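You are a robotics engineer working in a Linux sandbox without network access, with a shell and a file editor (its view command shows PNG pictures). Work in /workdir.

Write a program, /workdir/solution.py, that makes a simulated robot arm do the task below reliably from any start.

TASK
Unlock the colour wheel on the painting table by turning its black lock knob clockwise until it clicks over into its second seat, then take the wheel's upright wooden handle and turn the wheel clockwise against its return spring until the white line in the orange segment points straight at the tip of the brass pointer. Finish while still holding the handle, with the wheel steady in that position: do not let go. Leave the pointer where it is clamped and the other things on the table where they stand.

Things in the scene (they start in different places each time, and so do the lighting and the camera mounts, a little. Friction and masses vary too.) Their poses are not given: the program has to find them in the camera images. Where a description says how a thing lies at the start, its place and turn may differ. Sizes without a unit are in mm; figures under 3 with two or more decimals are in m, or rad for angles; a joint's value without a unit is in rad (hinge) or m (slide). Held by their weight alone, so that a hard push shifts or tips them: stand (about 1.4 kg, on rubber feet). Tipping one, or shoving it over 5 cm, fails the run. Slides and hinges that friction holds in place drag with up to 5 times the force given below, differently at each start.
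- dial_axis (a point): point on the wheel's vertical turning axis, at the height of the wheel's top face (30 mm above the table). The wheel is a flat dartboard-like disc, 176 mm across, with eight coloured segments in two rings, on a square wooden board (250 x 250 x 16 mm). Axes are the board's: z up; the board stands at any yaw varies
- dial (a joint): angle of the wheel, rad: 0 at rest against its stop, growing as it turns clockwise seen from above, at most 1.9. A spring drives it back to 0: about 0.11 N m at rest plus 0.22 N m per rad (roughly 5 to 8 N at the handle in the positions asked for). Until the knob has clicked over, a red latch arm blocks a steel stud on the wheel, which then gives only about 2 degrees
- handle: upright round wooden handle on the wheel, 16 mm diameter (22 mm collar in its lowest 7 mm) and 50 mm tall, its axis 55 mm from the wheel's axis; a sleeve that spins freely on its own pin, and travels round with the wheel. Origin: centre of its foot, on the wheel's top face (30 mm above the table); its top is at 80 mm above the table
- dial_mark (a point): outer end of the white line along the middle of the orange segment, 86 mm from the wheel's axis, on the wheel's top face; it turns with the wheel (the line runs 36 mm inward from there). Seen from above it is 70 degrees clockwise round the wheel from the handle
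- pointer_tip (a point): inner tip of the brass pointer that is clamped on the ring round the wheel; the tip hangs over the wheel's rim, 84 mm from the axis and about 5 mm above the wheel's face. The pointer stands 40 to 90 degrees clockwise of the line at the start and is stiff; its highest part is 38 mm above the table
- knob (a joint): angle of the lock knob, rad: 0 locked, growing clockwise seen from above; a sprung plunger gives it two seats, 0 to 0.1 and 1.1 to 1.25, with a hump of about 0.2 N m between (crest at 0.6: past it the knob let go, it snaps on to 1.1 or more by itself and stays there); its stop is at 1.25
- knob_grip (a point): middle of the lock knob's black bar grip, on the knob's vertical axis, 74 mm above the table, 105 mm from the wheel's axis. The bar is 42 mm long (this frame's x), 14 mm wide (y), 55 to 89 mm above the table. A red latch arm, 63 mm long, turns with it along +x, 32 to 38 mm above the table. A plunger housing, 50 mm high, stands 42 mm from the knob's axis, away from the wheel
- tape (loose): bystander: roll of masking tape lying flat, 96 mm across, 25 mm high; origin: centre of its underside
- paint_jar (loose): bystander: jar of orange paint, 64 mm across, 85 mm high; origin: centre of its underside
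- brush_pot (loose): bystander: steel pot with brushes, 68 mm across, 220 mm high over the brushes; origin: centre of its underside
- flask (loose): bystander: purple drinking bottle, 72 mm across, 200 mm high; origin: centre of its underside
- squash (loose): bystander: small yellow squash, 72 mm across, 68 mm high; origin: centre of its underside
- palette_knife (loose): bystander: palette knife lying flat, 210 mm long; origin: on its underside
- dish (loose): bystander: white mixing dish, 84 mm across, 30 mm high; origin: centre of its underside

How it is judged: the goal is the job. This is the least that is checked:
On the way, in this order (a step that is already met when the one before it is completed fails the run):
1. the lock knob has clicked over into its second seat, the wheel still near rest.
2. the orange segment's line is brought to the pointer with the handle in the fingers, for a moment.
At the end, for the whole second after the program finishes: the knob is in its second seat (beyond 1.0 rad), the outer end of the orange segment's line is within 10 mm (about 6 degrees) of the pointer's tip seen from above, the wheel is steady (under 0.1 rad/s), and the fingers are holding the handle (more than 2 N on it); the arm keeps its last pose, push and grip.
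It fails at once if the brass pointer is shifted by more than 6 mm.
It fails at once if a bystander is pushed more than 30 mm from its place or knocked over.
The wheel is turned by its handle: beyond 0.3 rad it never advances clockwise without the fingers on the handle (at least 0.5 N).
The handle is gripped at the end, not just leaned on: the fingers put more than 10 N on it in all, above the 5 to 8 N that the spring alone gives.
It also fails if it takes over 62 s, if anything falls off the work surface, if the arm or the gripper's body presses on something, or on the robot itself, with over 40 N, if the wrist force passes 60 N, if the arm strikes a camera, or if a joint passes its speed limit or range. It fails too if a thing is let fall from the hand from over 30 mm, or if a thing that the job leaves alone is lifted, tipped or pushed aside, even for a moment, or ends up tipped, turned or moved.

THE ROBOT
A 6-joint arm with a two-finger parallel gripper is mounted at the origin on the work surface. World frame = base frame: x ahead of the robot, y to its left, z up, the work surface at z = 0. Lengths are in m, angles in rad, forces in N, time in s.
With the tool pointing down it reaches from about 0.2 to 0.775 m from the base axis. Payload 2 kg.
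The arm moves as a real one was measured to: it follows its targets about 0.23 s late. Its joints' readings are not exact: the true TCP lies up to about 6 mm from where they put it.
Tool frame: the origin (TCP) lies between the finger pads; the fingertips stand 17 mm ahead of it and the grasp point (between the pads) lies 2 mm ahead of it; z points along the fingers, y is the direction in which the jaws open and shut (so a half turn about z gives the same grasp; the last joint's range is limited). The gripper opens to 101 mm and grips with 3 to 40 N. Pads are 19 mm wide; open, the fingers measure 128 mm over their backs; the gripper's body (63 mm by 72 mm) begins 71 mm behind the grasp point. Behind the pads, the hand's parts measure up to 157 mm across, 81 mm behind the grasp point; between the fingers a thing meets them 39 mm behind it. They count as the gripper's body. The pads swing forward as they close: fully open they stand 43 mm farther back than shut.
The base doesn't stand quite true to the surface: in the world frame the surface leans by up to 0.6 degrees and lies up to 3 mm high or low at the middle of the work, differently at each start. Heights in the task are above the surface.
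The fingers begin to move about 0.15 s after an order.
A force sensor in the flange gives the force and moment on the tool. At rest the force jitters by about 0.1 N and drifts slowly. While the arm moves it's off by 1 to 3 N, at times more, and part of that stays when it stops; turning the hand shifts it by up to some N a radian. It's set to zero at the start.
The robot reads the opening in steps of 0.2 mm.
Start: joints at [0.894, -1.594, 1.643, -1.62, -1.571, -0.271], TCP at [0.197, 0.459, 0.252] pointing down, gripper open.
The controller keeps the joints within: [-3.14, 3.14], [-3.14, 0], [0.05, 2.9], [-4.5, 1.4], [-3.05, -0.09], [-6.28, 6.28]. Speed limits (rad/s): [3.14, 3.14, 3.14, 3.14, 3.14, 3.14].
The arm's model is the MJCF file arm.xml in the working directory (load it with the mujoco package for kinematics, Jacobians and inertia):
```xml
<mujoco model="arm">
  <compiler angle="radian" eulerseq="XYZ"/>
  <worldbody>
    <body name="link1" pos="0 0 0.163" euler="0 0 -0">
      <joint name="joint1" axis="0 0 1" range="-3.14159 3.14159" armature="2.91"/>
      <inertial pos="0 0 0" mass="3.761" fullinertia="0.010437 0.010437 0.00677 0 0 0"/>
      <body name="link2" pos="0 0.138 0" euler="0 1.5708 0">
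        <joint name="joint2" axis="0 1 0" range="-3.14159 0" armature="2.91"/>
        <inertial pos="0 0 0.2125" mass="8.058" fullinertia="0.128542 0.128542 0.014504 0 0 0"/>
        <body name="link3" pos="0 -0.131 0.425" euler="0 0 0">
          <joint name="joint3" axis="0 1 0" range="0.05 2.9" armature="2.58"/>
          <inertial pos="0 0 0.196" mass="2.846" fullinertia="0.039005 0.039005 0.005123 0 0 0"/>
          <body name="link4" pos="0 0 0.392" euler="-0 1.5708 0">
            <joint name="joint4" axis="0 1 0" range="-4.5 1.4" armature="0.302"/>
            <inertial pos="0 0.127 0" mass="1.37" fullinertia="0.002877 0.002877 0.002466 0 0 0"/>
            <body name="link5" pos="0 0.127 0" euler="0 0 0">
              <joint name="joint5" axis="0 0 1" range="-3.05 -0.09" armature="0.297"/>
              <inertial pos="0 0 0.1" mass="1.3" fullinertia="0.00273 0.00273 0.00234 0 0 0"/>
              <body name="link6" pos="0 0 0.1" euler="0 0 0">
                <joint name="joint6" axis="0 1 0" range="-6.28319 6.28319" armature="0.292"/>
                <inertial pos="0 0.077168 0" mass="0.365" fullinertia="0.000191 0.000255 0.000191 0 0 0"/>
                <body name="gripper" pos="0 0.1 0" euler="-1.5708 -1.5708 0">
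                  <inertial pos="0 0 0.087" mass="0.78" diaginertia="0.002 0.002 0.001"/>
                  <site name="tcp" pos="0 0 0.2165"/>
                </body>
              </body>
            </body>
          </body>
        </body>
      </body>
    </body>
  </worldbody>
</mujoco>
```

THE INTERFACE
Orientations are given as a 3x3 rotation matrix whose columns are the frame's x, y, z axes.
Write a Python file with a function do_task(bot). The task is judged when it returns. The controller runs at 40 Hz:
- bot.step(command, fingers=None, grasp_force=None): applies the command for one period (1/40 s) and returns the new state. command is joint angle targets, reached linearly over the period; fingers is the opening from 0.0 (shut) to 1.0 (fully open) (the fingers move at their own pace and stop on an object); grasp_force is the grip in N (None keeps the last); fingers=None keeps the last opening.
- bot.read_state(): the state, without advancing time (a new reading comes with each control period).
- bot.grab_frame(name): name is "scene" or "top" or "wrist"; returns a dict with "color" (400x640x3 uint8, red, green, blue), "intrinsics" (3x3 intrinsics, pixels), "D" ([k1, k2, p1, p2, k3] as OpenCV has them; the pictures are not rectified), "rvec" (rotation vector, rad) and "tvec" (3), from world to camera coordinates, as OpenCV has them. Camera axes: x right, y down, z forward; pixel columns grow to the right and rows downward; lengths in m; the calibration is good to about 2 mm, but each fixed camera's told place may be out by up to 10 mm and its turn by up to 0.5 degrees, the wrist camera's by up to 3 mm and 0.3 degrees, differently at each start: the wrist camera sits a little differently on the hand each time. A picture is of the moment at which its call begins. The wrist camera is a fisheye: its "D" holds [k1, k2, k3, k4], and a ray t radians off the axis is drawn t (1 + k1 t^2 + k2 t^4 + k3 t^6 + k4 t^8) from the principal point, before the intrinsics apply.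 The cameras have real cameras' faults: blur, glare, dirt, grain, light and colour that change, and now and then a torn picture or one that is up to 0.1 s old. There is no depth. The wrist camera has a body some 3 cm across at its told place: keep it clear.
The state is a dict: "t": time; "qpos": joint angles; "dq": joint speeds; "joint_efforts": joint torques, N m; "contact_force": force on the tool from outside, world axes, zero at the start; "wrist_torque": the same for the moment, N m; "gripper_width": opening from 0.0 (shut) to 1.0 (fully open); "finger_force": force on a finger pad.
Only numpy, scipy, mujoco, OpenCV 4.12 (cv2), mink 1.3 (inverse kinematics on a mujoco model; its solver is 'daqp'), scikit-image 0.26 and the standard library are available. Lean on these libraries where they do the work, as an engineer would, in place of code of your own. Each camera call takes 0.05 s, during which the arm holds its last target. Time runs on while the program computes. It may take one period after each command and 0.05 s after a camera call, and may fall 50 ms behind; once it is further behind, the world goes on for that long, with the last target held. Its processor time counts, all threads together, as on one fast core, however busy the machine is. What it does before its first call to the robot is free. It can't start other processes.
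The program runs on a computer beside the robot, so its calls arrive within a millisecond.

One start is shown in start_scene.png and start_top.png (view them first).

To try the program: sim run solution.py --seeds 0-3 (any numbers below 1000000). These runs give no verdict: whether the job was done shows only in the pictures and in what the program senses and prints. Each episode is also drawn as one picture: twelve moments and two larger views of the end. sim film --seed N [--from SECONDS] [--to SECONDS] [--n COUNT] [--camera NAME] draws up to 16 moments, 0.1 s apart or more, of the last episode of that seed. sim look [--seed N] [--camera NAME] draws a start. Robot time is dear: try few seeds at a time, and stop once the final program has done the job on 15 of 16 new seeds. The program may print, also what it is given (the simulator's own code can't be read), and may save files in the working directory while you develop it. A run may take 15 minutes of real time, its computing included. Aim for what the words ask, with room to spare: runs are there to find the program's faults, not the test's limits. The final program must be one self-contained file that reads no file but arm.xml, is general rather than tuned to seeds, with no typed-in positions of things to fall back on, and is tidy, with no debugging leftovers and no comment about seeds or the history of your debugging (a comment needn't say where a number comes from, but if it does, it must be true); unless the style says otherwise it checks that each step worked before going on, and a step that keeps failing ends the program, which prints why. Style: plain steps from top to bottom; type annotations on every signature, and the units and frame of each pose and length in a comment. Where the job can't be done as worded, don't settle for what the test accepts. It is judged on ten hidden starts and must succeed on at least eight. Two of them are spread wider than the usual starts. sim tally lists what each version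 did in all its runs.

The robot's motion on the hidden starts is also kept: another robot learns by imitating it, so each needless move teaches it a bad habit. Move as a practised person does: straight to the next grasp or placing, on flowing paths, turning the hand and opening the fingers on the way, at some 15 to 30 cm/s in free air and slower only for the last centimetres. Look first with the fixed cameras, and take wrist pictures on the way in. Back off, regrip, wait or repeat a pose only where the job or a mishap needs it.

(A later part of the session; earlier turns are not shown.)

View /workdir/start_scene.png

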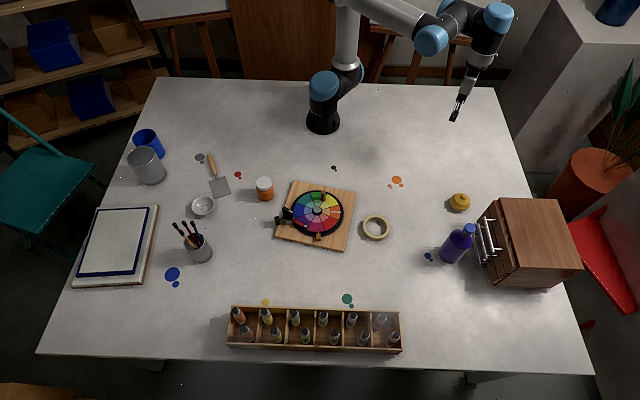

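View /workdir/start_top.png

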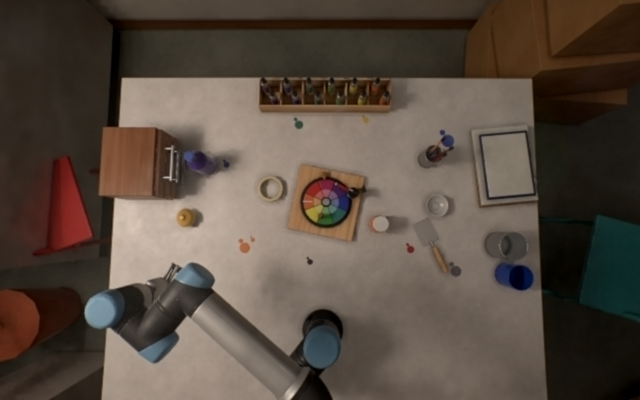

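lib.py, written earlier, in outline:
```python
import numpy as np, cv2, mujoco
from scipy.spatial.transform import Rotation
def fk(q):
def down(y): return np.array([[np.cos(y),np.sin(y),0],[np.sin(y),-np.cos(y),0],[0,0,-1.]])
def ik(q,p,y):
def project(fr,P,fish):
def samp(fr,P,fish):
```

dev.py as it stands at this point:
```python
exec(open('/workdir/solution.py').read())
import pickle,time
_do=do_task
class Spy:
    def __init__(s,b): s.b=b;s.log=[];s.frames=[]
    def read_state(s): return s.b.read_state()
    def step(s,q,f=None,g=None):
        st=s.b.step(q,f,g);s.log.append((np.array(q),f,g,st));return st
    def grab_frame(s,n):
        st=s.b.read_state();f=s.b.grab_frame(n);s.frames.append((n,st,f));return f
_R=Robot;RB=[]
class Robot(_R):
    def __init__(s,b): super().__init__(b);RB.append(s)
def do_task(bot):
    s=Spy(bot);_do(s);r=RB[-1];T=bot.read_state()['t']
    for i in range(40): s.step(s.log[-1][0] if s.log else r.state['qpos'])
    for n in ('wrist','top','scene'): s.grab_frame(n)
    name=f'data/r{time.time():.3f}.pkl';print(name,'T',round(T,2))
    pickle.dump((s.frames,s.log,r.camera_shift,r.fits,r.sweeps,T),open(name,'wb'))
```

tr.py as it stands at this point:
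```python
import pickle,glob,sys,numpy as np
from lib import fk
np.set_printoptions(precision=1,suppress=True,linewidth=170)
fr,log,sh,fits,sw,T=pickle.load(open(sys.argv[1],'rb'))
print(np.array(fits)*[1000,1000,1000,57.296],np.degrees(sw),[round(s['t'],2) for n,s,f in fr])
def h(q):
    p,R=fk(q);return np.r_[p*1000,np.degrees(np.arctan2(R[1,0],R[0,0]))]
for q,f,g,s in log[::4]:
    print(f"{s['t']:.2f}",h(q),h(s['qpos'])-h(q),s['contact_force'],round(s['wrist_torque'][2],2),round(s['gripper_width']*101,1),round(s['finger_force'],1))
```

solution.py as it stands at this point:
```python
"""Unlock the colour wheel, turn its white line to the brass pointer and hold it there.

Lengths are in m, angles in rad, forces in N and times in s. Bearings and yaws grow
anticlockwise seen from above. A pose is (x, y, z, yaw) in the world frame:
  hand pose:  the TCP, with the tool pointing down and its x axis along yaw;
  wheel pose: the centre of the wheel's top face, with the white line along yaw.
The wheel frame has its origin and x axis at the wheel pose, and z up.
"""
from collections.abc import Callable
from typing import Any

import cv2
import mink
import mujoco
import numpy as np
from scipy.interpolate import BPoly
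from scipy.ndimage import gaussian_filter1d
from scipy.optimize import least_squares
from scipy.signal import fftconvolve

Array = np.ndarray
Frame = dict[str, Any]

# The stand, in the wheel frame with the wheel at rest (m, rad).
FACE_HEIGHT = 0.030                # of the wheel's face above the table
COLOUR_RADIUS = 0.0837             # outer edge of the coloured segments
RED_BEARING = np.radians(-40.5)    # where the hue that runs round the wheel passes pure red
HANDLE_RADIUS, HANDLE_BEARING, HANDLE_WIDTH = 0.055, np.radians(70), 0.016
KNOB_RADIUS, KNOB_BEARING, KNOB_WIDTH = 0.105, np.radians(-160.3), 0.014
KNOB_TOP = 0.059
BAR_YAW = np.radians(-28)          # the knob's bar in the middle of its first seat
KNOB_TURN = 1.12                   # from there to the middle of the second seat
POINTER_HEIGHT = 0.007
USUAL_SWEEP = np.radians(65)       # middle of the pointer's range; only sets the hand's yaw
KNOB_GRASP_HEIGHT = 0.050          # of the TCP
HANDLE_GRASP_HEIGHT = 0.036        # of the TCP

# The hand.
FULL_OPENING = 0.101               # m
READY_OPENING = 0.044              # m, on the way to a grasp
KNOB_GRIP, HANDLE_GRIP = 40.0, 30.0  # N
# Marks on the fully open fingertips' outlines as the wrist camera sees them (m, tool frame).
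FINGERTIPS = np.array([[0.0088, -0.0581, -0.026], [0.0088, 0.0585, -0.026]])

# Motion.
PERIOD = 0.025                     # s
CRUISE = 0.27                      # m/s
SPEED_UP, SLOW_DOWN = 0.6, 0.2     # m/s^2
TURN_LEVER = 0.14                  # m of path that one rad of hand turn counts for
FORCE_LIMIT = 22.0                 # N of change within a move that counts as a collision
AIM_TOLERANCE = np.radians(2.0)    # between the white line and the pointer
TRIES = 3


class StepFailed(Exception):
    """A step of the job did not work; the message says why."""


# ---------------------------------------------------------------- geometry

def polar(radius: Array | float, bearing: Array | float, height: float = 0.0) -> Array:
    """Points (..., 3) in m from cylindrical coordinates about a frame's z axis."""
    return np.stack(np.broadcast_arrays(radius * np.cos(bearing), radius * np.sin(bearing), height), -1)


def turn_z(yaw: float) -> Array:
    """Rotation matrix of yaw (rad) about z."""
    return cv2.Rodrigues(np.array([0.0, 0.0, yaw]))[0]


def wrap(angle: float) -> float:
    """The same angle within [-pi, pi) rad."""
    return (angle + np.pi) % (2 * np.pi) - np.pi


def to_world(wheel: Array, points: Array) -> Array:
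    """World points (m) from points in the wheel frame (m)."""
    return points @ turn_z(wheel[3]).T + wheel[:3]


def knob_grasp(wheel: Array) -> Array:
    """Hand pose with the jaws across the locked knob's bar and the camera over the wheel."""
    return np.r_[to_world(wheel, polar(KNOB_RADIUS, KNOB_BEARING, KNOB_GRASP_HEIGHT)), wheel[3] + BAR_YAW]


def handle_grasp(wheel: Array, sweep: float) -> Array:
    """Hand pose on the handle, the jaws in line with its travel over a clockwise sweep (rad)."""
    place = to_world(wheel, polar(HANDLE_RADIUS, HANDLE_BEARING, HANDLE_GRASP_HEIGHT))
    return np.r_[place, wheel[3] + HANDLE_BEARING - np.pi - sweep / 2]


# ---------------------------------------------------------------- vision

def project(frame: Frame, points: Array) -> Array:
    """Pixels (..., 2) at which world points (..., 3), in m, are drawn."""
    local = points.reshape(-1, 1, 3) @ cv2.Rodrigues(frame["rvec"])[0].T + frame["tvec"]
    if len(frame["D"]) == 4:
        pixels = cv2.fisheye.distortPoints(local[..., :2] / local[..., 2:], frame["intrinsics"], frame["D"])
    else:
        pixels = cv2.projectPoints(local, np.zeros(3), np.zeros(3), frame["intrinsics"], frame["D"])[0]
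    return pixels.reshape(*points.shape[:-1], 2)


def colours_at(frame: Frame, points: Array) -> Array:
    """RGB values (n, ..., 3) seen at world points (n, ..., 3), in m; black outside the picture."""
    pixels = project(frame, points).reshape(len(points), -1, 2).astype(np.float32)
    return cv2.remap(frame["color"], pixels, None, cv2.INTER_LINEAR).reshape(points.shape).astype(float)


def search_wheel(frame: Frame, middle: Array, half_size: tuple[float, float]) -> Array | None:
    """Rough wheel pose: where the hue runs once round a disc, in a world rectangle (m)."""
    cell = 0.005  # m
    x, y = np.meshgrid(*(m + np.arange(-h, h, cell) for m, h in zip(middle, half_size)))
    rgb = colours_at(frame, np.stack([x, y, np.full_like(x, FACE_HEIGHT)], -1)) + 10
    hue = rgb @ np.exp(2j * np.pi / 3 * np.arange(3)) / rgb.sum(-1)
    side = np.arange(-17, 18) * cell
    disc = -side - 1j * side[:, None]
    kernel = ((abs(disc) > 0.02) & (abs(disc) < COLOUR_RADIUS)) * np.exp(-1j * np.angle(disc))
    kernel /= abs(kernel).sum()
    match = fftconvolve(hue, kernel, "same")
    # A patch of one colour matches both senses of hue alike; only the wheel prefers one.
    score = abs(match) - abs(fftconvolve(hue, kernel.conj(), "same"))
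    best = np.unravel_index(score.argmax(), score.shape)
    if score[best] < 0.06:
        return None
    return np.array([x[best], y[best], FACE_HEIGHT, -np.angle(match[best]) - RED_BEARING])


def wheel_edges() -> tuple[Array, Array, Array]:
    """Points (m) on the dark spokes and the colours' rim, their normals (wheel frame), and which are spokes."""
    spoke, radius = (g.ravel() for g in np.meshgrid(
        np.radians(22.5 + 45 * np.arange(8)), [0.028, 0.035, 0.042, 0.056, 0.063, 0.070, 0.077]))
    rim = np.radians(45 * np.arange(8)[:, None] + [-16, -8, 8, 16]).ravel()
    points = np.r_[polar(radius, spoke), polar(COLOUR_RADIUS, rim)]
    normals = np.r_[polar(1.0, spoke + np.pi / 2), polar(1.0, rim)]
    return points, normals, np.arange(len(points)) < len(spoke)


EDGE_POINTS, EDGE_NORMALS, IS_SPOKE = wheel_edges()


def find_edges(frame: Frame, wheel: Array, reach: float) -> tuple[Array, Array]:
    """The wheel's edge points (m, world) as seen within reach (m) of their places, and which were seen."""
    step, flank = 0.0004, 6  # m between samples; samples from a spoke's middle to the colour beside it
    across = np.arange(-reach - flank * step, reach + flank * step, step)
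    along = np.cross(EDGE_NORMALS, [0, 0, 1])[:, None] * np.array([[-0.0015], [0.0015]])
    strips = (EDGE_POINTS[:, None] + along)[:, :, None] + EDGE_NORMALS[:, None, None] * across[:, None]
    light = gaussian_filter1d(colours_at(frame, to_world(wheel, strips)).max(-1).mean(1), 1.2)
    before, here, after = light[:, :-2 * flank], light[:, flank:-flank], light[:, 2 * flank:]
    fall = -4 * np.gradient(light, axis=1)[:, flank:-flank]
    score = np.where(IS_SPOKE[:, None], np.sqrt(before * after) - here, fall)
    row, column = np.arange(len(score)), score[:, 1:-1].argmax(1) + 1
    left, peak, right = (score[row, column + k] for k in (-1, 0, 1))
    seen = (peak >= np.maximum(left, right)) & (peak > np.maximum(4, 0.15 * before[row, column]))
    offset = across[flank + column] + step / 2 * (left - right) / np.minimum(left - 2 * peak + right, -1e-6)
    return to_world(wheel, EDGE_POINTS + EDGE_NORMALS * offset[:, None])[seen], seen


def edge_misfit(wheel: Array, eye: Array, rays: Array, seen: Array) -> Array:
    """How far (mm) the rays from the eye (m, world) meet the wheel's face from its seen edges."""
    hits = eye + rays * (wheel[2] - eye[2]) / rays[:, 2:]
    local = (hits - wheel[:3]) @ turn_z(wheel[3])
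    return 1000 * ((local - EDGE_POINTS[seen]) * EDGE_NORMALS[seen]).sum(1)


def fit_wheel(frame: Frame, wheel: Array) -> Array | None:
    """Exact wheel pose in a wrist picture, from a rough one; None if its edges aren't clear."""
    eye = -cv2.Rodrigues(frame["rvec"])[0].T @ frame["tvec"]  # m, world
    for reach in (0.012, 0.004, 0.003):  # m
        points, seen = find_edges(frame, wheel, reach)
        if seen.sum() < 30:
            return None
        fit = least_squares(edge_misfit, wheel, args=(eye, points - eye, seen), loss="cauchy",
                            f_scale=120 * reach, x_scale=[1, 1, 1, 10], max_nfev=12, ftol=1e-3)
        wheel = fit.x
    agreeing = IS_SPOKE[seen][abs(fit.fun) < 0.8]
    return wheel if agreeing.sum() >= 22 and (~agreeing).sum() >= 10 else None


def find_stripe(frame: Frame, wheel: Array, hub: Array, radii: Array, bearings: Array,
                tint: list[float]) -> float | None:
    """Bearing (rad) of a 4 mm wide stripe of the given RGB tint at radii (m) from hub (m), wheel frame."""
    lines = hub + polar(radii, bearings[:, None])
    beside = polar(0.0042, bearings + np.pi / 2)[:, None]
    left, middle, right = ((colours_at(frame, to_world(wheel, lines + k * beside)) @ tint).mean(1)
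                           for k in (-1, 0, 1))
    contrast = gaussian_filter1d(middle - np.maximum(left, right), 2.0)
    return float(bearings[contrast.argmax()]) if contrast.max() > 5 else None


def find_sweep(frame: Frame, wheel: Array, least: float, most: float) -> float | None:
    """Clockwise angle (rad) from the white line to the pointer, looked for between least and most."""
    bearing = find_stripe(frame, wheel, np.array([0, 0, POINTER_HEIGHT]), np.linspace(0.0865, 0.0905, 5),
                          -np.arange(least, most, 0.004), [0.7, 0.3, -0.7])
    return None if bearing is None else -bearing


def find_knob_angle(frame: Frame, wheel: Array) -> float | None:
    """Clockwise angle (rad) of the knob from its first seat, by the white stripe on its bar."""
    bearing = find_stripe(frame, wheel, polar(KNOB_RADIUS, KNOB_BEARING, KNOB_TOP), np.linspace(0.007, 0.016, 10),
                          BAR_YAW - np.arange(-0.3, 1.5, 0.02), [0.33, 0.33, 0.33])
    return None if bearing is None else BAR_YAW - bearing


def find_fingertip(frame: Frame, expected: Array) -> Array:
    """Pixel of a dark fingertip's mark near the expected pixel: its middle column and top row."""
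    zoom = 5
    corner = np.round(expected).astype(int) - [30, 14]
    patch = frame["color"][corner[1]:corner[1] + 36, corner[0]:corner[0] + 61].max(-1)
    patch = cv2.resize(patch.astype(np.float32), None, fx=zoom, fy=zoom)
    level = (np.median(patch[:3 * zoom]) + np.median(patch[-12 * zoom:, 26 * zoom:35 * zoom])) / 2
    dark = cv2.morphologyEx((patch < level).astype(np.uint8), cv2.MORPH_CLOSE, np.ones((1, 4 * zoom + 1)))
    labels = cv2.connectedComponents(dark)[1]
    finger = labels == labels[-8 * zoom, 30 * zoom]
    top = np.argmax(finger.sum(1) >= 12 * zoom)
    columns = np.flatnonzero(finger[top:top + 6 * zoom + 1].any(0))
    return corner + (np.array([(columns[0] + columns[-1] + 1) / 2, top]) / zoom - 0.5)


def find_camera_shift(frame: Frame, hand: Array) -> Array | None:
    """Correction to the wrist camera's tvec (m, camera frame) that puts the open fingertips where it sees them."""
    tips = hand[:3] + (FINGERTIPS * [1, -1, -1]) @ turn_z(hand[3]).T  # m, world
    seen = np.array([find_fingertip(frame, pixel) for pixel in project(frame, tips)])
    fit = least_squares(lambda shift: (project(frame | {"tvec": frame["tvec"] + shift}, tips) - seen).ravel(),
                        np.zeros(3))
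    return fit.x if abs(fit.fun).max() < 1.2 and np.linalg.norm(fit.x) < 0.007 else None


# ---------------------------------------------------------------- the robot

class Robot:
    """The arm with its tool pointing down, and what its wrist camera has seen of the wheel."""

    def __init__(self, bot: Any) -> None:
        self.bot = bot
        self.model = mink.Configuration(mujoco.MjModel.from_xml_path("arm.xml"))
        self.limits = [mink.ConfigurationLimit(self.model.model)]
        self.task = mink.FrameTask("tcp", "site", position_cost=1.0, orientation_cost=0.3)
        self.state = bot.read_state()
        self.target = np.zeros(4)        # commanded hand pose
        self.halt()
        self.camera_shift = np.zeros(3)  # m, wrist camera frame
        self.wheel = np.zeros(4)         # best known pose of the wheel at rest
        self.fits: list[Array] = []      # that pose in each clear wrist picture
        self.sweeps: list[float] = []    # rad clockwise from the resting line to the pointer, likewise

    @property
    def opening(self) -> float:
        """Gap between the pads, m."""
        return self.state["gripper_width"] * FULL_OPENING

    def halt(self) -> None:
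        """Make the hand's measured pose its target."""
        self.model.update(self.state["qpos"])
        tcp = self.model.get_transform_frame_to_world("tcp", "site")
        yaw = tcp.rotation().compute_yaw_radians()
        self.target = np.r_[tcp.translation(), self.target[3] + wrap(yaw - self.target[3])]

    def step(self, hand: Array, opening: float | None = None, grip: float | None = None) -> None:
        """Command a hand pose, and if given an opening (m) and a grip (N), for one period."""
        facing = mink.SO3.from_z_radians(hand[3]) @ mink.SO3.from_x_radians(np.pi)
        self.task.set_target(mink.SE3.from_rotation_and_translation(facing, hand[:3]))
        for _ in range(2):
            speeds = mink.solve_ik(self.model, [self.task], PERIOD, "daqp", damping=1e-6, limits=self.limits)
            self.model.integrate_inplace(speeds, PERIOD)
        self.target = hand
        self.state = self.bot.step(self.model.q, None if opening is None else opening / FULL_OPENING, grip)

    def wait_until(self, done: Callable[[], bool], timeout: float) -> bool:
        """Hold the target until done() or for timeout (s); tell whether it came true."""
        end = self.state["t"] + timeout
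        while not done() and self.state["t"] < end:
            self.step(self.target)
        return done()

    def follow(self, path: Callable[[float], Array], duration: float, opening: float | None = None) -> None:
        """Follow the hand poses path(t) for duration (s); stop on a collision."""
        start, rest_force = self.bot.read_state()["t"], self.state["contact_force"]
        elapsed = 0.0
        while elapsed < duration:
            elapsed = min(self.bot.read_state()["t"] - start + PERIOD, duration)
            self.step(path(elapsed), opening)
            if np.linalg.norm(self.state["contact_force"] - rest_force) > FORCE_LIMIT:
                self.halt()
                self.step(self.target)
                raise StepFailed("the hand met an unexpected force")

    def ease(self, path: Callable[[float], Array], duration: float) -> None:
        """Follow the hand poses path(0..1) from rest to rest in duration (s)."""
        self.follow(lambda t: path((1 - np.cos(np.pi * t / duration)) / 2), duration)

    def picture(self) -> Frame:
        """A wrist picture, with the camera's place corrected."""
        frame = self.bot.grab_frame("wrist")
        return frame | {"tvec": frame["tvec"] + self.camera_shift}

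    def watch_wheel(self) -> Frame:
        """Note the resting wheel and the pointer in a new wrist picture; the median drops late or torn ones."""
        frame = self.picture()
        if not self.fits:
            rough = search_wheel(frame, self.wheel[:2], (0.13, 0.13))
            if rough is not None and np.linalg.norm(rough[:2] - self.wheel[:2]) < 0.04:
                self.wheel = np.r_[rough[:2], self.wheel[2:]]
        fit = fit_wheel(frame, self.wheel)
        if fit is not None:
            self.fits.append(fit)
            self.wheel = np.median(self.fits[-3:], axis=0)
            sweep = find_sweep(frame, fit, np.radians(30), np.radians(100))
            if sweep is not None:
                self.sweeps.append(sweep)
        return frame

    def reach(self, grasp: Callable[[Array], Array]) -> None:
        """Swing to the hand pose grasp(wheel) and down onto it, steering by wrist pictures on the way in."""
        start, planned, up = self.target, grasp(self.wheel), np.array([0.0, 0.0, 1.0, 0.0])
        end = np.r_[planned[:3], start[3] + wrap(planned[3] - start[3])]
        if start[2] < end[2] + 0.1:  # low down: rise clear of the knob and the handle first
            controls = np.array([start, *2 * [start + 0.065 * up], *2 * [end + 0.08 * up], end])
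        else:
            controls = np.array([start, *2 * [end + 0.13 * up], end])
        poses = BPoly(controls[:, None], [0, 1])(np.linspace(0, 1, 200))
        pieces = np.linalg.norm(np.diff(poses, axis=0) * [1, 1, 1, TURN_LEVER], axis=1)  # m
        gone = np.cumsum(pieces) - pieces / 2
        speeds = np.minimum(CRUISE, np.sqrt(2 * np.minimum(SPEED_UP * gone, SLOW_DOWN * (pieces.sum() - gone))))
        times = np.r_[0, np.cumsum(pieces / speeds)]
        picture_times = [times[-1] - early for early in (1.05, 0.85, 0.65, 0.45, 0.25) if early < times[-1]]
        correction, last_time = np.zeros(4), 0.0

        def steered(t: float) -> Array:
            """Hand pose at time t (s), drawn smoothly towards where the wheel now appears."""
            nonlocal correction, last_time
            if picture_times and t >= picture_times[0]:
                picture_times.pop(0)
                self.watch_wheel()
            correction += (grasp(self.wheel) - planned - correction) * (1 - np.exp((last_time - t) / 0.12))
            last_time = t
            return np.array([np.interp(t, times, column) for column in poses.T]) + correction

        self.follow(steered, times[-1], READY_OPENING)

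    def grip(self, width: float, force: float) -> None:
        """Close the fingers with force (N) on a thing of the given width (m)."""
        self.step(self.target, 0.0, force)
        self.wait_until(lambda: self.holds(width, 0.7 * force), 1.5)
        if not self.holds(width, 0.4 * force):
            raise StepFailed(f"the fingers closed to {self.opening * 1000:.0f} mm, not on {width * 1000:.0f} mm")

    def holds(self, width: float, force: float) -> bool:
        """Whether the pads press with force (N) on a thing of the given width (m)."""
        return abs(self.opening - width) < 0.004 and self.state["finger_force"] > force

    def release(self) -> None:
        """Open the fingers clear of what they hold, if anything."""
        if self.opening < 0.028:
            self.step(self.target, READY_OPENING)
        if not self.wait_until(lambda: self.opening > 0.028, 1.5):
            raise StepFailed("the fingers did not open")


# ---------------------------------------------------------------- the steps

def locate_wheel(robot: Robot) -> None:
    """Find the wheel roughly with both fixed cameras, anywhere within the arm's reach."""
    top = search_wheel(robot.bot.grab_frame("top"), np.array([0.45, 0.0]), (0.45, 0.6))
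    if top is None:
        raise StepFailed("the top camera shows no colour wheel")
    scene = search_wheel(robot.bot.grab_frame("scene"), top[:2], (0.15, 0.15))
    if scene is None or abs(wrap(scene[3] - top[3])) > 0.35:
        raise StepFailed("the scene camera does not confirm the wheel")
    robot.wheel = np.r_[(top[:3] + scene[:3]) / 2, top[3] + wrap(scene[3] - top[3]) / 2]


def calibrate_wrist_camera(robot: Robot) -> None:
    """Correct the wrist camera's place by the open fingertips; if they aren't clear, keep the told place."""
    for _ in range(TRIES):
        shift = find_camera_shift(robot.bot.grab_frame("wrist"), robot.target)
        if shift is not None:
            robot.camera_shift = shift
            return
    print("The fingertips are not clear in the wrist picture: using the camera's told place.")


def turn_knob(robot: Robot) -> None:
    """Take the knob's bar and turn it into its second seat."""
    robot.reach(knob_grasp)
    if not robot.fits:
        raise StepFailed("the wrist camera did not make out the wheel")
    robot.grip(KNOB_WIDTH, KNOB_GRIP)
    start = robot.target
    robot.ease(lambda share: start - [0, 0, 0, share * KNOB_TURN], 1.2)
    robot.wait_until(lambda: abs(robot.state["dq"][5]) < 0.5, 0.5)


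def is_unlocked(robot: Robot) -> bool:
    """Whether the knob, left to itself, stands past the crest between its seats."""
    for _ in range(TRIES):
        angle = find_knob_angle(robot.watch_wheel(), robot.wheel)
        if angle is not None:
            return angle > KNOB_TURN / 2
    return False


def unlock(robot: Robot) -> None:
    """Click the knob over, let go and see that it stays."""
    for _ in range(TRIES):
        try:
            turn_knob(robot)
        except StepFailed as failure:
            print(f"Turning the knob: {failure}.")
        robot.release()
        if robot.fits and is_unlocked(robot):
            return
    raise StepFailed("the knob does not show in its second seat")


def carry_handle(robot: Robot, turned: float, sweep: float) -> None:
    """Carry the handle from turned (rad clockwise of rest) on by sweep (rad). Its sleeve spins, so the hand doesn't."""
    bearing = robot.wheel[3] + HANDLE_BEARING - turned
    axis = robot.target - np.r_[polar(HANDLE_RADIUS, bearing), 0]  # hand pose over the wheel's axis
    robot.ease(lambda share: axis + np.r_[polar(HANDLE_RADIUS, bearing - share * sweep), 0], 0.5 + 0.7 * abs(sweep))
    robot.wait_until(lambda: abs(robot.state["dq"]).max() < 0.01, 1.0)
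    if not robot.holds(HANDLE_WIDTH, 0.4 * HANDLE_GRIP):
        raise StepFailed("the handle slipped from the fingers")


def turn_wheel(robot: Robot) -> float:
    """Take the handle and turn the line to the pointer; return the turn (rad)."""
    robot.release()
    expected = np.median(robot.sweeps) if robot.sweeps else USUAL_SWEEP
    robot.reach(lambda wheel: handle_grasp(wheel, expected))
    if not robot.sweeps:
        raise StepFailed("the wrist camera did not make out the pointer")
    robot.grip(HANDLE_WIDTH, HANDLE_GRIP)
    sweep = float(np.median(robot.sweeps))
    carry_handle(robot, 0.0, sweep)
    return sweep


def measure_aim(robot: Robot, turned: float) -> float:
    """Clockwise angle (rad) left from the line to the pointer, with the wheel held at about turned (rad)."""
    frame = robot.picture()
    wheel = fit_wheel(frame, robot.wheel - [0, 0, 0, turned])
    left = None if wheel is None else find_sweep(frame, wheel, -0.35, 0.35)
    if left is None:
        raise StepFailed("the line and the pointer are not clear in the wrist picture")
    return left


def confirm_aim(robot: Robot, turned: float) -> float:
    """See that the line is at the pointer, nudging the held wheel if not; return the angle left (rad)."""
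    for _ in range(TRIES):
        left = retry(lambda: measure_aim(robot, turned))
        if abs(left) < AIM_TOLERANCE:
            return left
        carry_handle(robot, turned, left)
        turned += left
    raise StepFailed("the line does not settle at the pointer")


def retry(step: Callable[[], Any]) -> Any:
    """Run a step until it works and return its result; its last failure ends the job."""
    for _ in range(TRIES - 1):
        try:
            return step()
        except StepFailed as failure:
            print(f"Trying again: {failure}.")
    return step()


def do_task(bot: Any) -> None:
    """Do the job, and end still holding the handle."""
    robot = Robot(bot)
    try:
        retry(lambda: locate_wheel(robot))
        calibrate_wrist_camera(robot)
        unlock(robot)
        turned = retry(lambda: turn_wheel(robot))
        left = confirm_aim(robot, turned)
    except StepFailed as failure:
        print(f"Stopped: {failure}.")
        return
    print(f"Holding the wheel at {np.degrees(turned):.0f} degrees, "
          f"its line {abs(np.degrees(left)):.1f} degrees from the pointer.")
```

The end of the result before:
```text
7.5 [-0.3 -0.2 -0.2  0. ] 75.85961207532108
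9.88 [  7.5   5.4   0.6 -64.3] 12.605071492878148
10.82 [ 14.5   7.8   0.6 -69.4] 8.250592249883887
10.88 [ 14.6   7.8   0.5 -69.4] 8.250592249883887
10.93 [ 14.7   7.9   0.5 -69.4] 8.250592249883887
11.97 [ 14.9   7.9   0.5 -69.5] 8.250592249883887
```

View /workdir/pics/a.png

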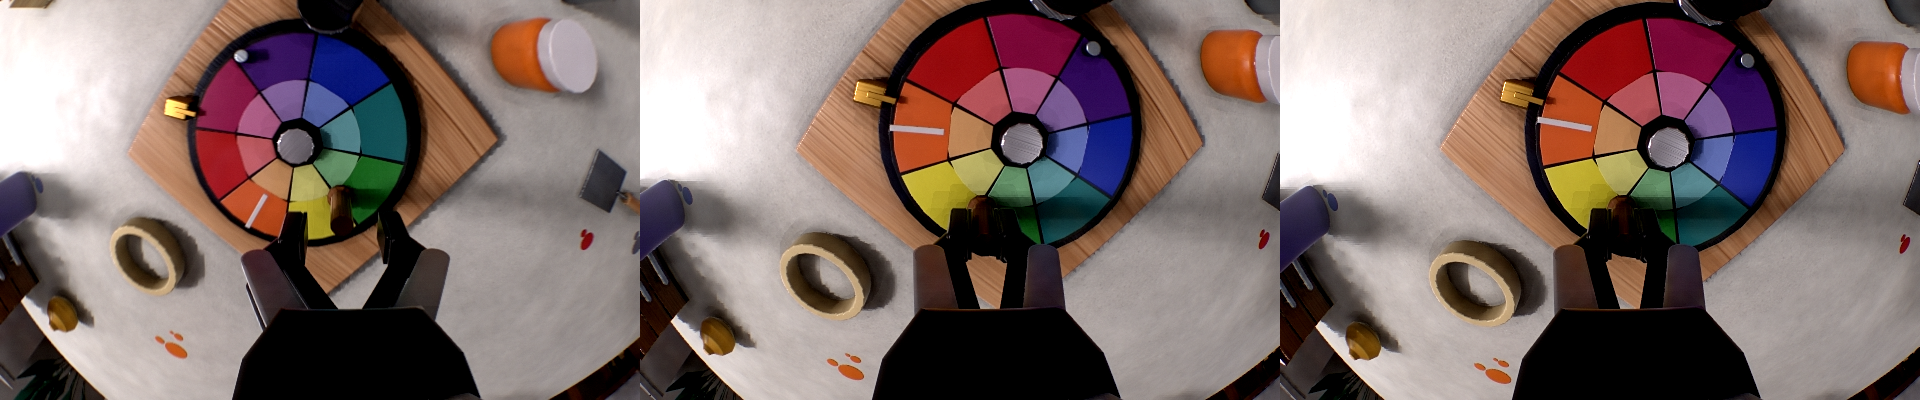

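```bash
cd /workdir; python - <<'E'
s=open('solution.py').read()
def rep(a,b):
    global s
    assert s.count(a)==1,a
    s=s.replace(a,b)
def between(a,b,new):
    global s
    i=s.index(a);j=s.index(b,i);s=s[:i]+new+s[j:]
rep("KNOB_GRIP, HANDLE_GRIP = 40.0, 30.0  # N\n","GRIP = 40.0                        # N\nLEAN = 25.0                        # N down on the handle, so that the spring can't slide the stand\n")
rep("FORCE_LIMIT = 22.0                 # N of change within a move that counts as a collision\nAIM_TOLERANCE = np.radians(2.0) ",
"""ARM_LAG = 0.13                     # s, the part of the arm's delay that rounds off curves
YIELD = 0.00015                    # m/s that the hand gives way per N of unwanted force
FORCE_LIMIT = 25.0                 # N beyond the intended force that counts as a collision
AIM_TOLERANCE = np.radians(2.5) """)
rep("        self.camera_shift = np.zeros(3)","        self.tare = np.zeros(3)          # N, world: the force reading with the hand free\n        self.camera_shift = np.zeros(3)")
rep('''    def halt(self)''','''    @property
    def force(self) -> Array:
        """Force on the hand from outside (N, world)."""
        return self.state["contact_force"] - self.tare

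    def halt(self)''')
between("    def follow(","    def picture(",'''    def follow(self, path: Callable[[float], Array], duration: float,
               opening: float | None = None, lean: float = 0.0) -> None:
        """Follow the hand poses path(t) for duration (s); stop on a force far from the meant downward lean (N)."""
        start, elapsed = self.bot.read_state()["t"], 0.0
        while elapsed < duration:
            elapsed = min(self.bot.read_state()["t"] - start + PERIOD, duration)
            self.step(path(elapsed), opening)
            if np.linalg.norm(self.force - [0, 0, lean / 2]) > FORCE_LIMIT:
                self.halt()
                self.step(self.target)
                raise StepFailed("the hand met an unexpected force")

''')
rep('''        self.follow(steered, times[-1], READY_OPENING)
''','''        self.tare = self.state["contact_force"]
        self.follow(steered, times[-1], READY_OPENING)
''')
between("    def grip(","    def release(",'''    def grip(self, width: float) -> None:
        """Close the fingers on a thing of the given width (m)."""
        readings = []
        for _ in range(8):  # the pads take longer than this to touch
            self.step(self.target, 0.0, GRIP)
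            readings.append(self.state["contact_force"])
        self.tare = np.median(readings, axis=0)
        if not self.wait_until(lambda: self.holds(width), 1.5):
            raise StepFailed(f"the fingers closed to {self.opening * 1000:.0f} mm, not on {width * 1000:.0f} mm")

    def holds(self, width: float) -> bool:
        """Whether the pads press firmly on a thing of the given width (m)."""
        return -0.005 < self.opening - width < 0.003 and self.state["finger_force"] > GRIP / 2

''')
rep("end + 0.13 * up","end + 0.15 * up")
rep("        picture_times = [times[-1] - early for early in (1.05, 0.85, 0.65, 0.45, 0.25) if early < times[-1]]\n",
"        picture_times = [times[-1] - 0.2 * n for n in range(3 if self.fits else 5, 0, -1)]\n")
between("def locate_wheel(","def is_unlocked(",'''def locate_wheel(robot: Robot) -> None:
    """Find the wheel roughly with the fixed cameras, anywhere within the arm's reach."""
    views = [search_wheel(robot.bot.grab_frame(name), np.array([0.45, 0.0]), (0.45, 0.6)) for name in ("top", "scene")]
    views = [view for view in views if view is not None]
    if not views:
        raise StepFailed("the fixed cameras show no colour wheel")
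    apart = np.r_[views[-1][:3] - views[0][:3], wrap(views[-1][3] - views[0][3])]
    if np.linalg.norm(apart[:3]) > 0.06 or abs(apart[3]) > 0.4:
        raise StepFailed("the fixed cameras disagree about the wheel")
    robot.wheel = views[0] + apart / 2


def calibrate_wrist_camera(robot: Robot) -> None:
    """Correct the wrist camera's place by the open fingertips; if they aren't clear, keep the told place."""
    shifts = [find_camera_shift(robot.bot.grab_frame("wrist"), robot.target) for _ in range(3)]
    shifts = [shift for shift in shifts if shift is not None]
    if shifts:
        robot.camera_shift = np.median(shifts, axis=0)
    else:
        print("The fingertips are not clear in the wrist picture: using the camera's told place.")


def turn_knob(robot: Robot) -> None:
    """Take the knob's bar and turn it into its second seat."""
    robot.reach(knob_grasp)
    if not robot.fits:
        raise StepFailed("the wrist camera did not make out the wheel")
    robot.grip(KNOB_WIDTH)
    start, duration = robot.target, 1.2
    robot.follow(lambda t: start - [0, 0, 0, KNOB_TURN * ease(t, duration)[0]], duration)
    robot.wait_until(lambda: abs(robot.state["dq"][5]) < 0.5, 0.5)


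''')
between("def carry_handle(","def retry(",'''def carry_handle(robot: Robot, wheel: Array, sweep: float) -> None:
    """Carry the held handle clockwise by sweep (rad) from the given wheel pose, leaning on it.

    Its sleeve spins, so the hand keeps its yaw. The hand gives way to forces along the wheel's radius.
    """
    first_bearing, duration = wheel[3] + HANDLE_BEARING, 0.6 + 0.8 * abs(sweep)
    axis = robot.target[:3] - polar(HANDLE_RADIUS, first_bearing)  # m, world: the arc's centre
    lowest, yaw = wheel[2] + HANDLE_GRASP_HEIGHT - 0.007, robot.target[3]

    def on_arc(t: float) -> Array:
        """Hand pose at time t (s), on an arc widened by as much as the lagging arm cuts inside it."""
        share, rate = ease(t, duration)
        outward = polar(1.0, first_bearing - share * sweep)
        axis[:] += YIELD * PERIOD * ((robot.force @ outward) * outward + [0, 0, robot.force[2] - LEAN])
        axis[2] = max(axis[2], lowest)
        return np.r_[axis + HANDLE_RADIUS * np.hypot(1, ARM_LAG * rate * sweep) * outward, yaw]

    robot.follow(on_arc, duration, lean=LEAN)
    robot.wait_until(lambda: abs(robot.state["dq"]).max() < 0.01, 1.0)
    if not robot.holds(HANDLE_WIDTH):
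        raise StepFailed("the handle slipped from the fingers")


def turn_wheel(robot: Robot) -> None:
    """Take the resting wheel's handle and turn the line to the pointer."""
    robot.release()
    expected = np.median(robot.sweeps) if robot.sweeps else USUAL_SWEEP
    robot.reach(lambda wheel: handle_grasp(wheel, expected))
    if not robot.sweeps:
        raise StepFailed("the wrist camera did not make out the pointer")
    robot.grip(HANDLE_WIDTH)
    carry_handle(robot, robot.wheel, np.median(robot.sweeps))


def measure_aim(robot: Robot) -> tuple[Array, float]:
    """The held wheel's pose, and the clockwise angle (rad) left from its line to the pointer."""
    frame = robot.picture()
    rough = search_wheel(frame, robot.wheel[:2], (0.13, 0.13))
    wheel = None if rough is None else fit_wheel(frame, np.r_[rough[:2], robot.wheel[2], rough[3]])
    left = None if wheel is None else find_sweep(frame, wheel, -0.35, 0.7)
    if left is None:
        raise StepFailed("the line and the pointer are not clear in the wrist picture")
    return wheel, left


def confirm_aim(robot: Robot) -> float:
    """See that the line is at the pointer, nudging the held wheel if not; return the angle left (rad)."""
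    wheel, left = retry(lambda: measure_aim(robot))
    for _ in range(TRIES):
        if abs(left) > AIM_TOLERANCE:
            carry_handle(robot, wheel, left)
            wheel, left = retry(lambda: measure_aim(robot))
    if abs(left) > AIM_TOLERANCE:
        raise StepFailed(f"the line stays {abs(np.degrees(left)):.1f} degrees from the pointer")
    return left


''')
rep('''        turned = retry(lambda: turn_wheel(robot))
        left = confirm_aim(robot, turned)
''','''        retry(lambda: turn_wheel(robot))
        left = confirm_aim(robot)
''')
s=s[:s.index('    print(f"Holding')]+'''    print(f"Holding the wheel with its line {abs(np.degrees(left)):.1f} degrees from the pointer.")
'''
rep('''def to_world(''','''def ease(t: float, duration: float) -> tuple[float, float]:
    """Share done, and its rate (1/s), at time t of a move from rest to rest in duration (s)."""
    phase = np.pi * t / duration
    return (1 - np.cos(phase)) / 2, np.pi / 2 * np.sin(phase) / duration


def to_world(''')
open('solution.py','w').write(s)
E
cat > an2.py <<'E'
import pickle,glob,sys,numpy as np,solution as S
from lib import fk
np.set_printoptions(precision=1,suppress=True,linewidth=190)
for f in sorted(glob.glob('data/r*'))[int(sys.argv[1]):]:
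    fr,log,sh,fits,sw,T=pickle.load(open(f,'rb'));ref=np.median(fits[-3:],0)
    W=[(s,g|{'tvec':g['tvec']+sh}) for n,s,g in fr if n=='wrist'];o=f"{f[12:]} T{T:.1f} n{len(fits)} sw{np.degrees(np.median(sw)):.0f}±{np.degrees(np.ptp(sw)):.1f} {ref*[1000,1000,1000,57.3]}"
    for s,g in W[-2:]:
        r=S.search_wheel(g,ref[:2],(.13,.13));r[2]=ref[2];u=S.fit_wheel(g,r)
        o+=f" | moved {(u-ref)[:3]*1000} left {np.degrees(S.find_sweep(g,u,-.35,.7)):.1f}"
    o+=f" hue {(r-u)[[0,1,3]]*[1000,1000,57.3]}"
    F=np.array([s['contact_force'] for *_,s in log]);ff=np.array([s['finger_force'] for *_,s in log])
    k=np.flatnonzero(ff<1)[-1];Fh=F[k:]-F[k-4]
    p=np.array([fk(s['qpos'])[0] for *_,s in log[-30::29]])
    o+=f" lat {np.hypot(*Fh[:,:2].T).max():.1f} fz {Fh[:,2].max():.0f}/{Fh[-1,2]:.0f} grip {ff[-1]:.0f}"
    print(o)
E
python an2.py 0
python - <<'E'
import pickle,glob,numpy as np,solution as S
fc=S.fftconvolve;out=[]
def spy(*a):
    r=fc(*a);out.append(r);return r
S.fftconvolve=spy
for f in sorted(glob.glob('data/[rce]*')):
    fr=pickle.load(open(f,'rb'))[0];o=''
    for n,s,g in fr[:2]:
        S.search_wheel(g,np.array([.45,0]),(.45,.6));sc=abs(out[-2])-abs(out[-1]);i,j=np.unravel_index(sc.argmax(),sc.shape);m=sc.max()
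        sc[max(i-25,0):i+25,max(j-25,0):j+25]=0;o+=f' {n} {m:.3f} {sc.max():.3f}'
    print(o)
E
sim run dev.py --seeds 9 | grep -v drawn;  python an2.py -1; python tr.py $(ls data/r* | tail -1) | awk '($1>7.8 && $1<11.2)'
```

```text
4750.262.pkl T9.6 n9 sw56±0.7 [625.  129.7  32.9 110.4] | moved [0.5 0.2 0.7] left 1.5 | moved [0.5 0.2 0.7] left 1.3 hue [-0.5 -0.2 -0.1] lat 9.4 fz 11/9 grip 26
4750.816.pkl T10.0 n7 sw81±0.5 [511.2 -24.8  37.1  71.7] | moved [ 0.4 -0.3 -0.1] left 0.8 | moved [ 0.4 -0.3 -0.1] left 0.3 hue [-0.4 -4.7  2.5] lat 9.9 fz 17/16 grip 25
4818.187.pkl T9.2 n11 sw47±1.1 [507.  107.6  31.8  98.9] | moved [0.5 0.4 0.6] left 1.5 | moved [0.5 0.4 0.5] left 0.8 hue [-0.5 -0.4 -0.7] lat 8.9 fz 14/14 grip 26
4818.761.pkl T9.7 n10 sw83±0.7 [526.4 174.9  34.1 110.7] | moved [0.5 0.4 0.6] left 1.3 | moved [0.5 0.4 0.6] left 0.8 hue [-0.5 -0.4 -2.4] lat 11.4 fz 14/12 grip 26
4820.216.pkl T9.8 n11 sw66±0.7 [482.4 -67.   36.   79.6] | moved [ 0.5 -0.   0. ] left 1.5 | moved [ 0.5 -0.  -0. ] left 1.0 hue [-0.5  0.  -0.4] lat 9.8 fz 14/12 grip 26
4821.977.pkl T11.0 n11 sw76±0.7 [536.6  -9.4  33.4 128.8] | moved [15.   8.2  0.7] left 8.4 | moved [15.1  8.2  0.7] left 8.4 hue [-0.1 -3.2 -0.1] lat 10.2 fz 12/9 grip 26
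4843.155.pkl T9.4 n11 sw57±0.7 [541.1  87.9  35.3  74.8] | moved [ 0.2 -0.2  1. ] left 0.3 | moved [ 0.2 -0.2  1.1] left -0.3 hue [-0.2  0.2  0.1] lat 8.5 fz 14/14 grip 25
 top 0.172 0.019 scene 0.150 0.030
 top 0.131 0.013 scene 0.175 0.036
 top 0.173 0.028 scene 0.140 0.022
 top 0.168 0.019 scene 0.166 0.025
 top 0.166 0.015 scene 0.158 0.024
 top 0.187 0.020 scene 0.163 0.019
 top 0.124 0.016 scene 0.152 0.020
 top 0.128 0.016 scene 0.143 0.022
 top 0.128 0.016 scene 0.144 0.023
 top 0.124 0.016 scene 0.154 0.022
 top 0.082 0.017 scene 0.194 0.028
 top 0.178 0.018 scene 0.151 0.019
 top 0.157 0.019 scene 0.165 0.023
 top 0.145 0.014 scene 0.155 0.022
 top 0.153 0.020 scene 0.104 0.019
seed 9: ran (12.75 s)
  peaks (forces smoothed over 0.04 s; joint_speed as a share of its limit): {'wrist_N': 28.59, 'joint_speed': 0.44}
  printed:
    Holding the wheel with its line 1.7 degrees from the pointer.
    data/r1799215020.775.pkl T 10.3
1 run
5020.775.pkl T10.3 n9 sw76±0.7 [536.6  -9.4  33.5 128.8] | moved [0.6 0.7 0.6] left 1.7 | moved [0.5 0.7 0.6] left 1.5 hue [-0.5 -0.7  0.8] lat 11.3 fz 26/23 grip 35
7.83 [484.5 -27.1  71.  -19. ] [ 0.6 -0.1 12.6  0.3] [-3.2 -2.1 -0.4] 0.08 44.0 0.0
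7.92 [484.5 -27.1  69.5 -19. ] [ 0.3 -0.   8.2  0.1] [-3.5 -2.1 -0.5] 0.08 44.0 0.0
8.03 [484.5 -27.1  69.5 -19. ] [ 0.1 -0.   4.   0.1] [-3.8 -2.3 -0.4] 0.08 44.0 0.0
8.12 [484.5 -27.1  69.5 -19. ] [ 0.  -0.   1.8  0. ] [-3.7 -2.5 -0.4] 0.08 35.7 0.0
8.22 [484.5 -27.1  69.5 -19. ] [-0.   0.   0.8  0. ] [-3.7 -2.2 -0.3] 0.09 23.2 0.0
8.32 [484.5 -27.   69.4 -19. ] [0.3 0.1 0.7 0. ] [-7.4  0.7  9.9] 0.09 13.7 33.5
8.43 [484.1 -26.1  69.2 -19. ] [ 0.6 -0.7  0.9  0. ] [-7.4  0.6 10.9] 0.09 13.7 33.6
8.53 [483.4 -24.   69.  -19. ] [ 1.4 -2.7  1.   0. ] [-7.1 -1.1 12. ] 0.09 13.7 33.6
8.62 [482.4 -20.7  68.8 -19. ] [ 2.1 -5.4  1.2 -0. ] [-5.1 -5.5 11.3] 0.08 13.7 33.7
8.72 [481.5 -16.3  68.6 -19. ] [ 2.5 -8.1  1.3 -0. ] [-5.5 -5.5 13.7] 0.08 13.7 33.8
8.82 [480.9 -10.9  68.5 -19. ] [  2.3 -10.5   1.4  -0. ] [-6.4 -6.2 15.6] 0.08 13.7 34.1
8.93 [480.9  -4.7  68.4 -19. ] [  1.6 -12.6   1.4  -0. ] [-7.7 -6.5 18.1] 0.09 13.7 34.4
9.03 [481.7   1.9  68.3 -19. ] [  0.3 -14.2   1.5  -0. ] [-10.1  -6.7  20.4] 0.09 13.7 34.7
9.12 [483.5   8.6  68.2 -19. ] [ -1.4 -15.1   1.4  -0. ] [-11.9  -6.8  23.2] 0.1 13.7 35.0
9.22 [486.   15.   68.2 -19. ] [ -3.3 -15.2   1.4  -0. ] [-12.9  -5.8  25.3] 0.1 13.7 35.3
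9.32 [489.3  20.9  68.2 -19. ] [ -5.  -14.5   1.3  -0. ] [-14.4  -4.8  25.1] 0.09 13.7 35.4
9.43 [492.9  25.9  68.2 -19. ] [ -6.4 -13.2   1.3  -0. ] [-14.9  -4.5  26. ] 0.09 13.7 35.5
9.53 [496.7  30.   68.3 -19. ] [ -7.2 -11.4   1.2  -0. ] [-14.7  -3.7  24.9] 0.1 13.7 35.4
9.62 [500.1  33.1  68.3 -19. ] [-7.3 -9.3  1.2  0. ] [-14.6  -2.5  24.5] 0.1 13.7 35.3
9.72 [502.8  35.3  68.3 -19. ] [-6.6 -7.2  1.2  0. ] [-14.   -2.3  24. ] 0.1 13.7 35.2
9.82 [504.8  36.6  68.2 -19. ] [-5.3 -5.3  1.2  0. ] [-13.2  -2.4  23.6] 0.1 13.7 35.2
9.93 [505.7  37.3  68.2 -19. ] [-3.5 -3.4  1.2  0. ] [-12.9  -2.2  23.7] 0.09 13.7 35.2
10.03 [505.7  37.3  68.2 -19. ] [-1.5 -1.9  1.2  0. ] [-12.4  -2.5  22.6] 0.1 13.7 35.2
10.12 [505.7  37.3  68.2 -19. ] [-0.4 -1.1  1.2  0. ] [-12.3  -3.1  23. ] 0.1 13.7 35.1
10.22 [505.7  37.3  68.2 -19. ] [ 0.1 -0.7  1.2  0. ] [-12.   -3.2  22.9] 0.1 13.7 35.1
10.38 [505.7  37.3  68.2 -19. ] [ 0.4 -0.5  1.2 -0. ] [-11.8  -3.4  22.7] 0.09 13.7 35.1
10.47 [505.7  37.3  68.2 -19. ] [ 0.5 -0.4  1.2 -0. ] [-11.9  -3.3  22.5] 0.09 13.7 35.1
10.57 [505.7  37.3  68.2 -19. ] [ 0.5 -0.4  1.2 -0. ] [-11.9  -3.3  22.5] 0.1 13.7 35.1
10.68 [505.7  37.3  68.2 -19. ] [ 0.5 -0.4  1.2 -0. ] [-11.8  -3.4  22.7] 0.09 13.7 35.1
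10.78 [505.7  37.3  68.2 -19. ] [ 0.5 -0.4  1.2 -0. ] [-12.   -3.4  22.7] 0.1 13.7 35.1
10.88 [505.7  37.3  68.2 -19. ] [ 0.5 -0.4  1.2 -0. ] [-12.   -3.4  22.6] 0.09 13.7 35.1
10.97 [505.7  37.3  68.2 -19. ] [ 0.5 -0.4  1.2 -0. ] [-12.   -3.5  22.6] 0.1 13.7 35.1
11.07 [505.7  37.3  68.2 -19. ] [ 0.5 -0.4  1.2 -0. ] [-12.   -3.4  22.7] 0.1 13.7 35.1
11.18 [505.7  37.3  68.2 -19. ] [ 0.5 -0.4  1.2 -0. ] [-11.7  -3.3  22.8] 0.09 13.7 35.1
```

```bash
cd /workdir; python - <<'E'
s=open('solution.py').read()
def rep(a,b):
    global s
    assert s.count(a)==1,a
    s=s.replace(a,b)
rep("YIELD = 0.00015                    # m/s that the hand gives way per N of unwanted force\n",
"YIELD = np.array([0.0003, 0.0003, 0.00015])  # m/s along world x, y, z that the hand gives way per N\nFLEX = np.radians(1.0)             # of the wheel's turn is lost as the arm and the pads flex\n")
rep("np.median(robot.sweeps))\n","np.median(robot.sweeps) + FLEX)\n")
rep("score[best] < 0.06","score[best] < 0.055")
open('solution.py','w').write(s)
E
sim run dev.py --seeds 13-18 | grep -v drawn;  python an2.py -6
```

```text
seed 13: ran (12.17 s)
  peaks (forces smoothed over 0.04 s; joint_speed as a share of its limit): {'wrist_N': 23.47, 'joint_speed': 0.44}
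  printed:
    Holding the wheel with its line 0.1 degrees from the pointer.
    data/r1799215072.870.pkl T 9.72
seed 14: ran (13.12 s)
  peaks (forces smoothed over 0.04 s; joint_speed as a share of its limit): {'wrist_N': 26.78, 'joint_speed': 0.44}
  printed:
    Holding the wheel with its line 0.3 degrees from the pointer.
    data/r1799215072.537.pkl T 10.68
seed 15: ran (12.55 s)
  peaks (forces smoothed over 0.04 s; joint_speed as a share of its limit): {'wrist_N': 28.14, 'joint_speed': 0.44}
  printed:
    Holding the wheel with its line 0.3 degrees from the pointer.
    data/r1799215071.424.pkl T 10.1
seed 16: ran (12.8 s)
  peaks (forces smoothed over 0.04 s; joint_speed as a share of its limit): {'wrist_N': 26.66, 'joint_speed': 0.44}
  printed:
    Holding the wheel with its line 0.6 degrees from the pointer.
    data/r1799215073.181.pkl T 10.35
seed 17: ran (12.4 s)
  peaks (forces smoothed over 0.04 s; joint_speed as a share of its limit): {'wrist_N': 26.13, 'joint_speed': 0.44}
  printed:
    Holding the wheel with its line 0.1 degrees from the pointer.
    data/r1799215100.435.pkl T 9.95
seed 18: ran (12.97 s)
  peaks (forces smoothed over 0.04 s; joint_speed as a share of its limit): {'wrist_N': 31.14, 'joint_speed': 0.5}
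  printed:
    Holding the wheel with its line 0.1 degrees from the pointer.
    data/r1799215100.835.pkl T 10.53
6 run
5071.424.pkl T10.1 n8 sw69±0.5 [553.1  59.   33.3  95.8] | moved [ 0.4  0.1 -0.4] left -0.3 | moved [ 0.3  0.1 -0.5] left -0.8 hue [-0.3 -0.1 -1.4] lat 7.8 fz 27/27 grip 36
5072.537.pkl T10.7 n8 sw72±0.7 [614.2 -96.6  35.9  95.5] | moved [0.3 0.1 0.4] left -0.3 | moved [0.3 0.1 0.5] left -0.8 hue [-0.3 -0.1 -1.4] lat 8.2 fz 26/26 grip 36
5072.870.pkl T9.7 n8 sw44±0.9 [603.2  75.3  34.8  98.3] | moved [0.2 0.4 0.2] left -0.1 | moved [0.2 0.4 0.2] left -0.6 hue [-0.2 -0.4 -1.7] lat 7.1 fz 23/23 grip 36
5073.181.pkl T10.3 n7 sw71±0.5 [564.2 -37.   37.3  69.8] | moved [ 0.3 -0.1  0.1] left -0.6 | moved [ 0.3 -0.1  0.1] left -0.8 hue [-0.3 -4.9  0.6] lat 7.8 fz 25/25 grip 36
5100.435.pkl T9.9 n7 sw51±0.9 [557.  -27.7  34.8  99.9] | moved [0.6 0.3 1.2] left -0.1 | moved [0.5 0.3 1.2] left -0.6 hue [-5.5 -0.3 -1.3] lat 7.5 fz 25/25 grip 36
5100.835.pkl T10.5 n7 sw88±0.5 [566.9 -45.1  36.7  48.7] | moved [-0.4 -0.3  0.2] left -0.1 | moved [-0.4 -0.3  0.3] left -0.8 hue [-4.6  5.3  0.1] lat 10.3 fz 30/26 grip 36
```

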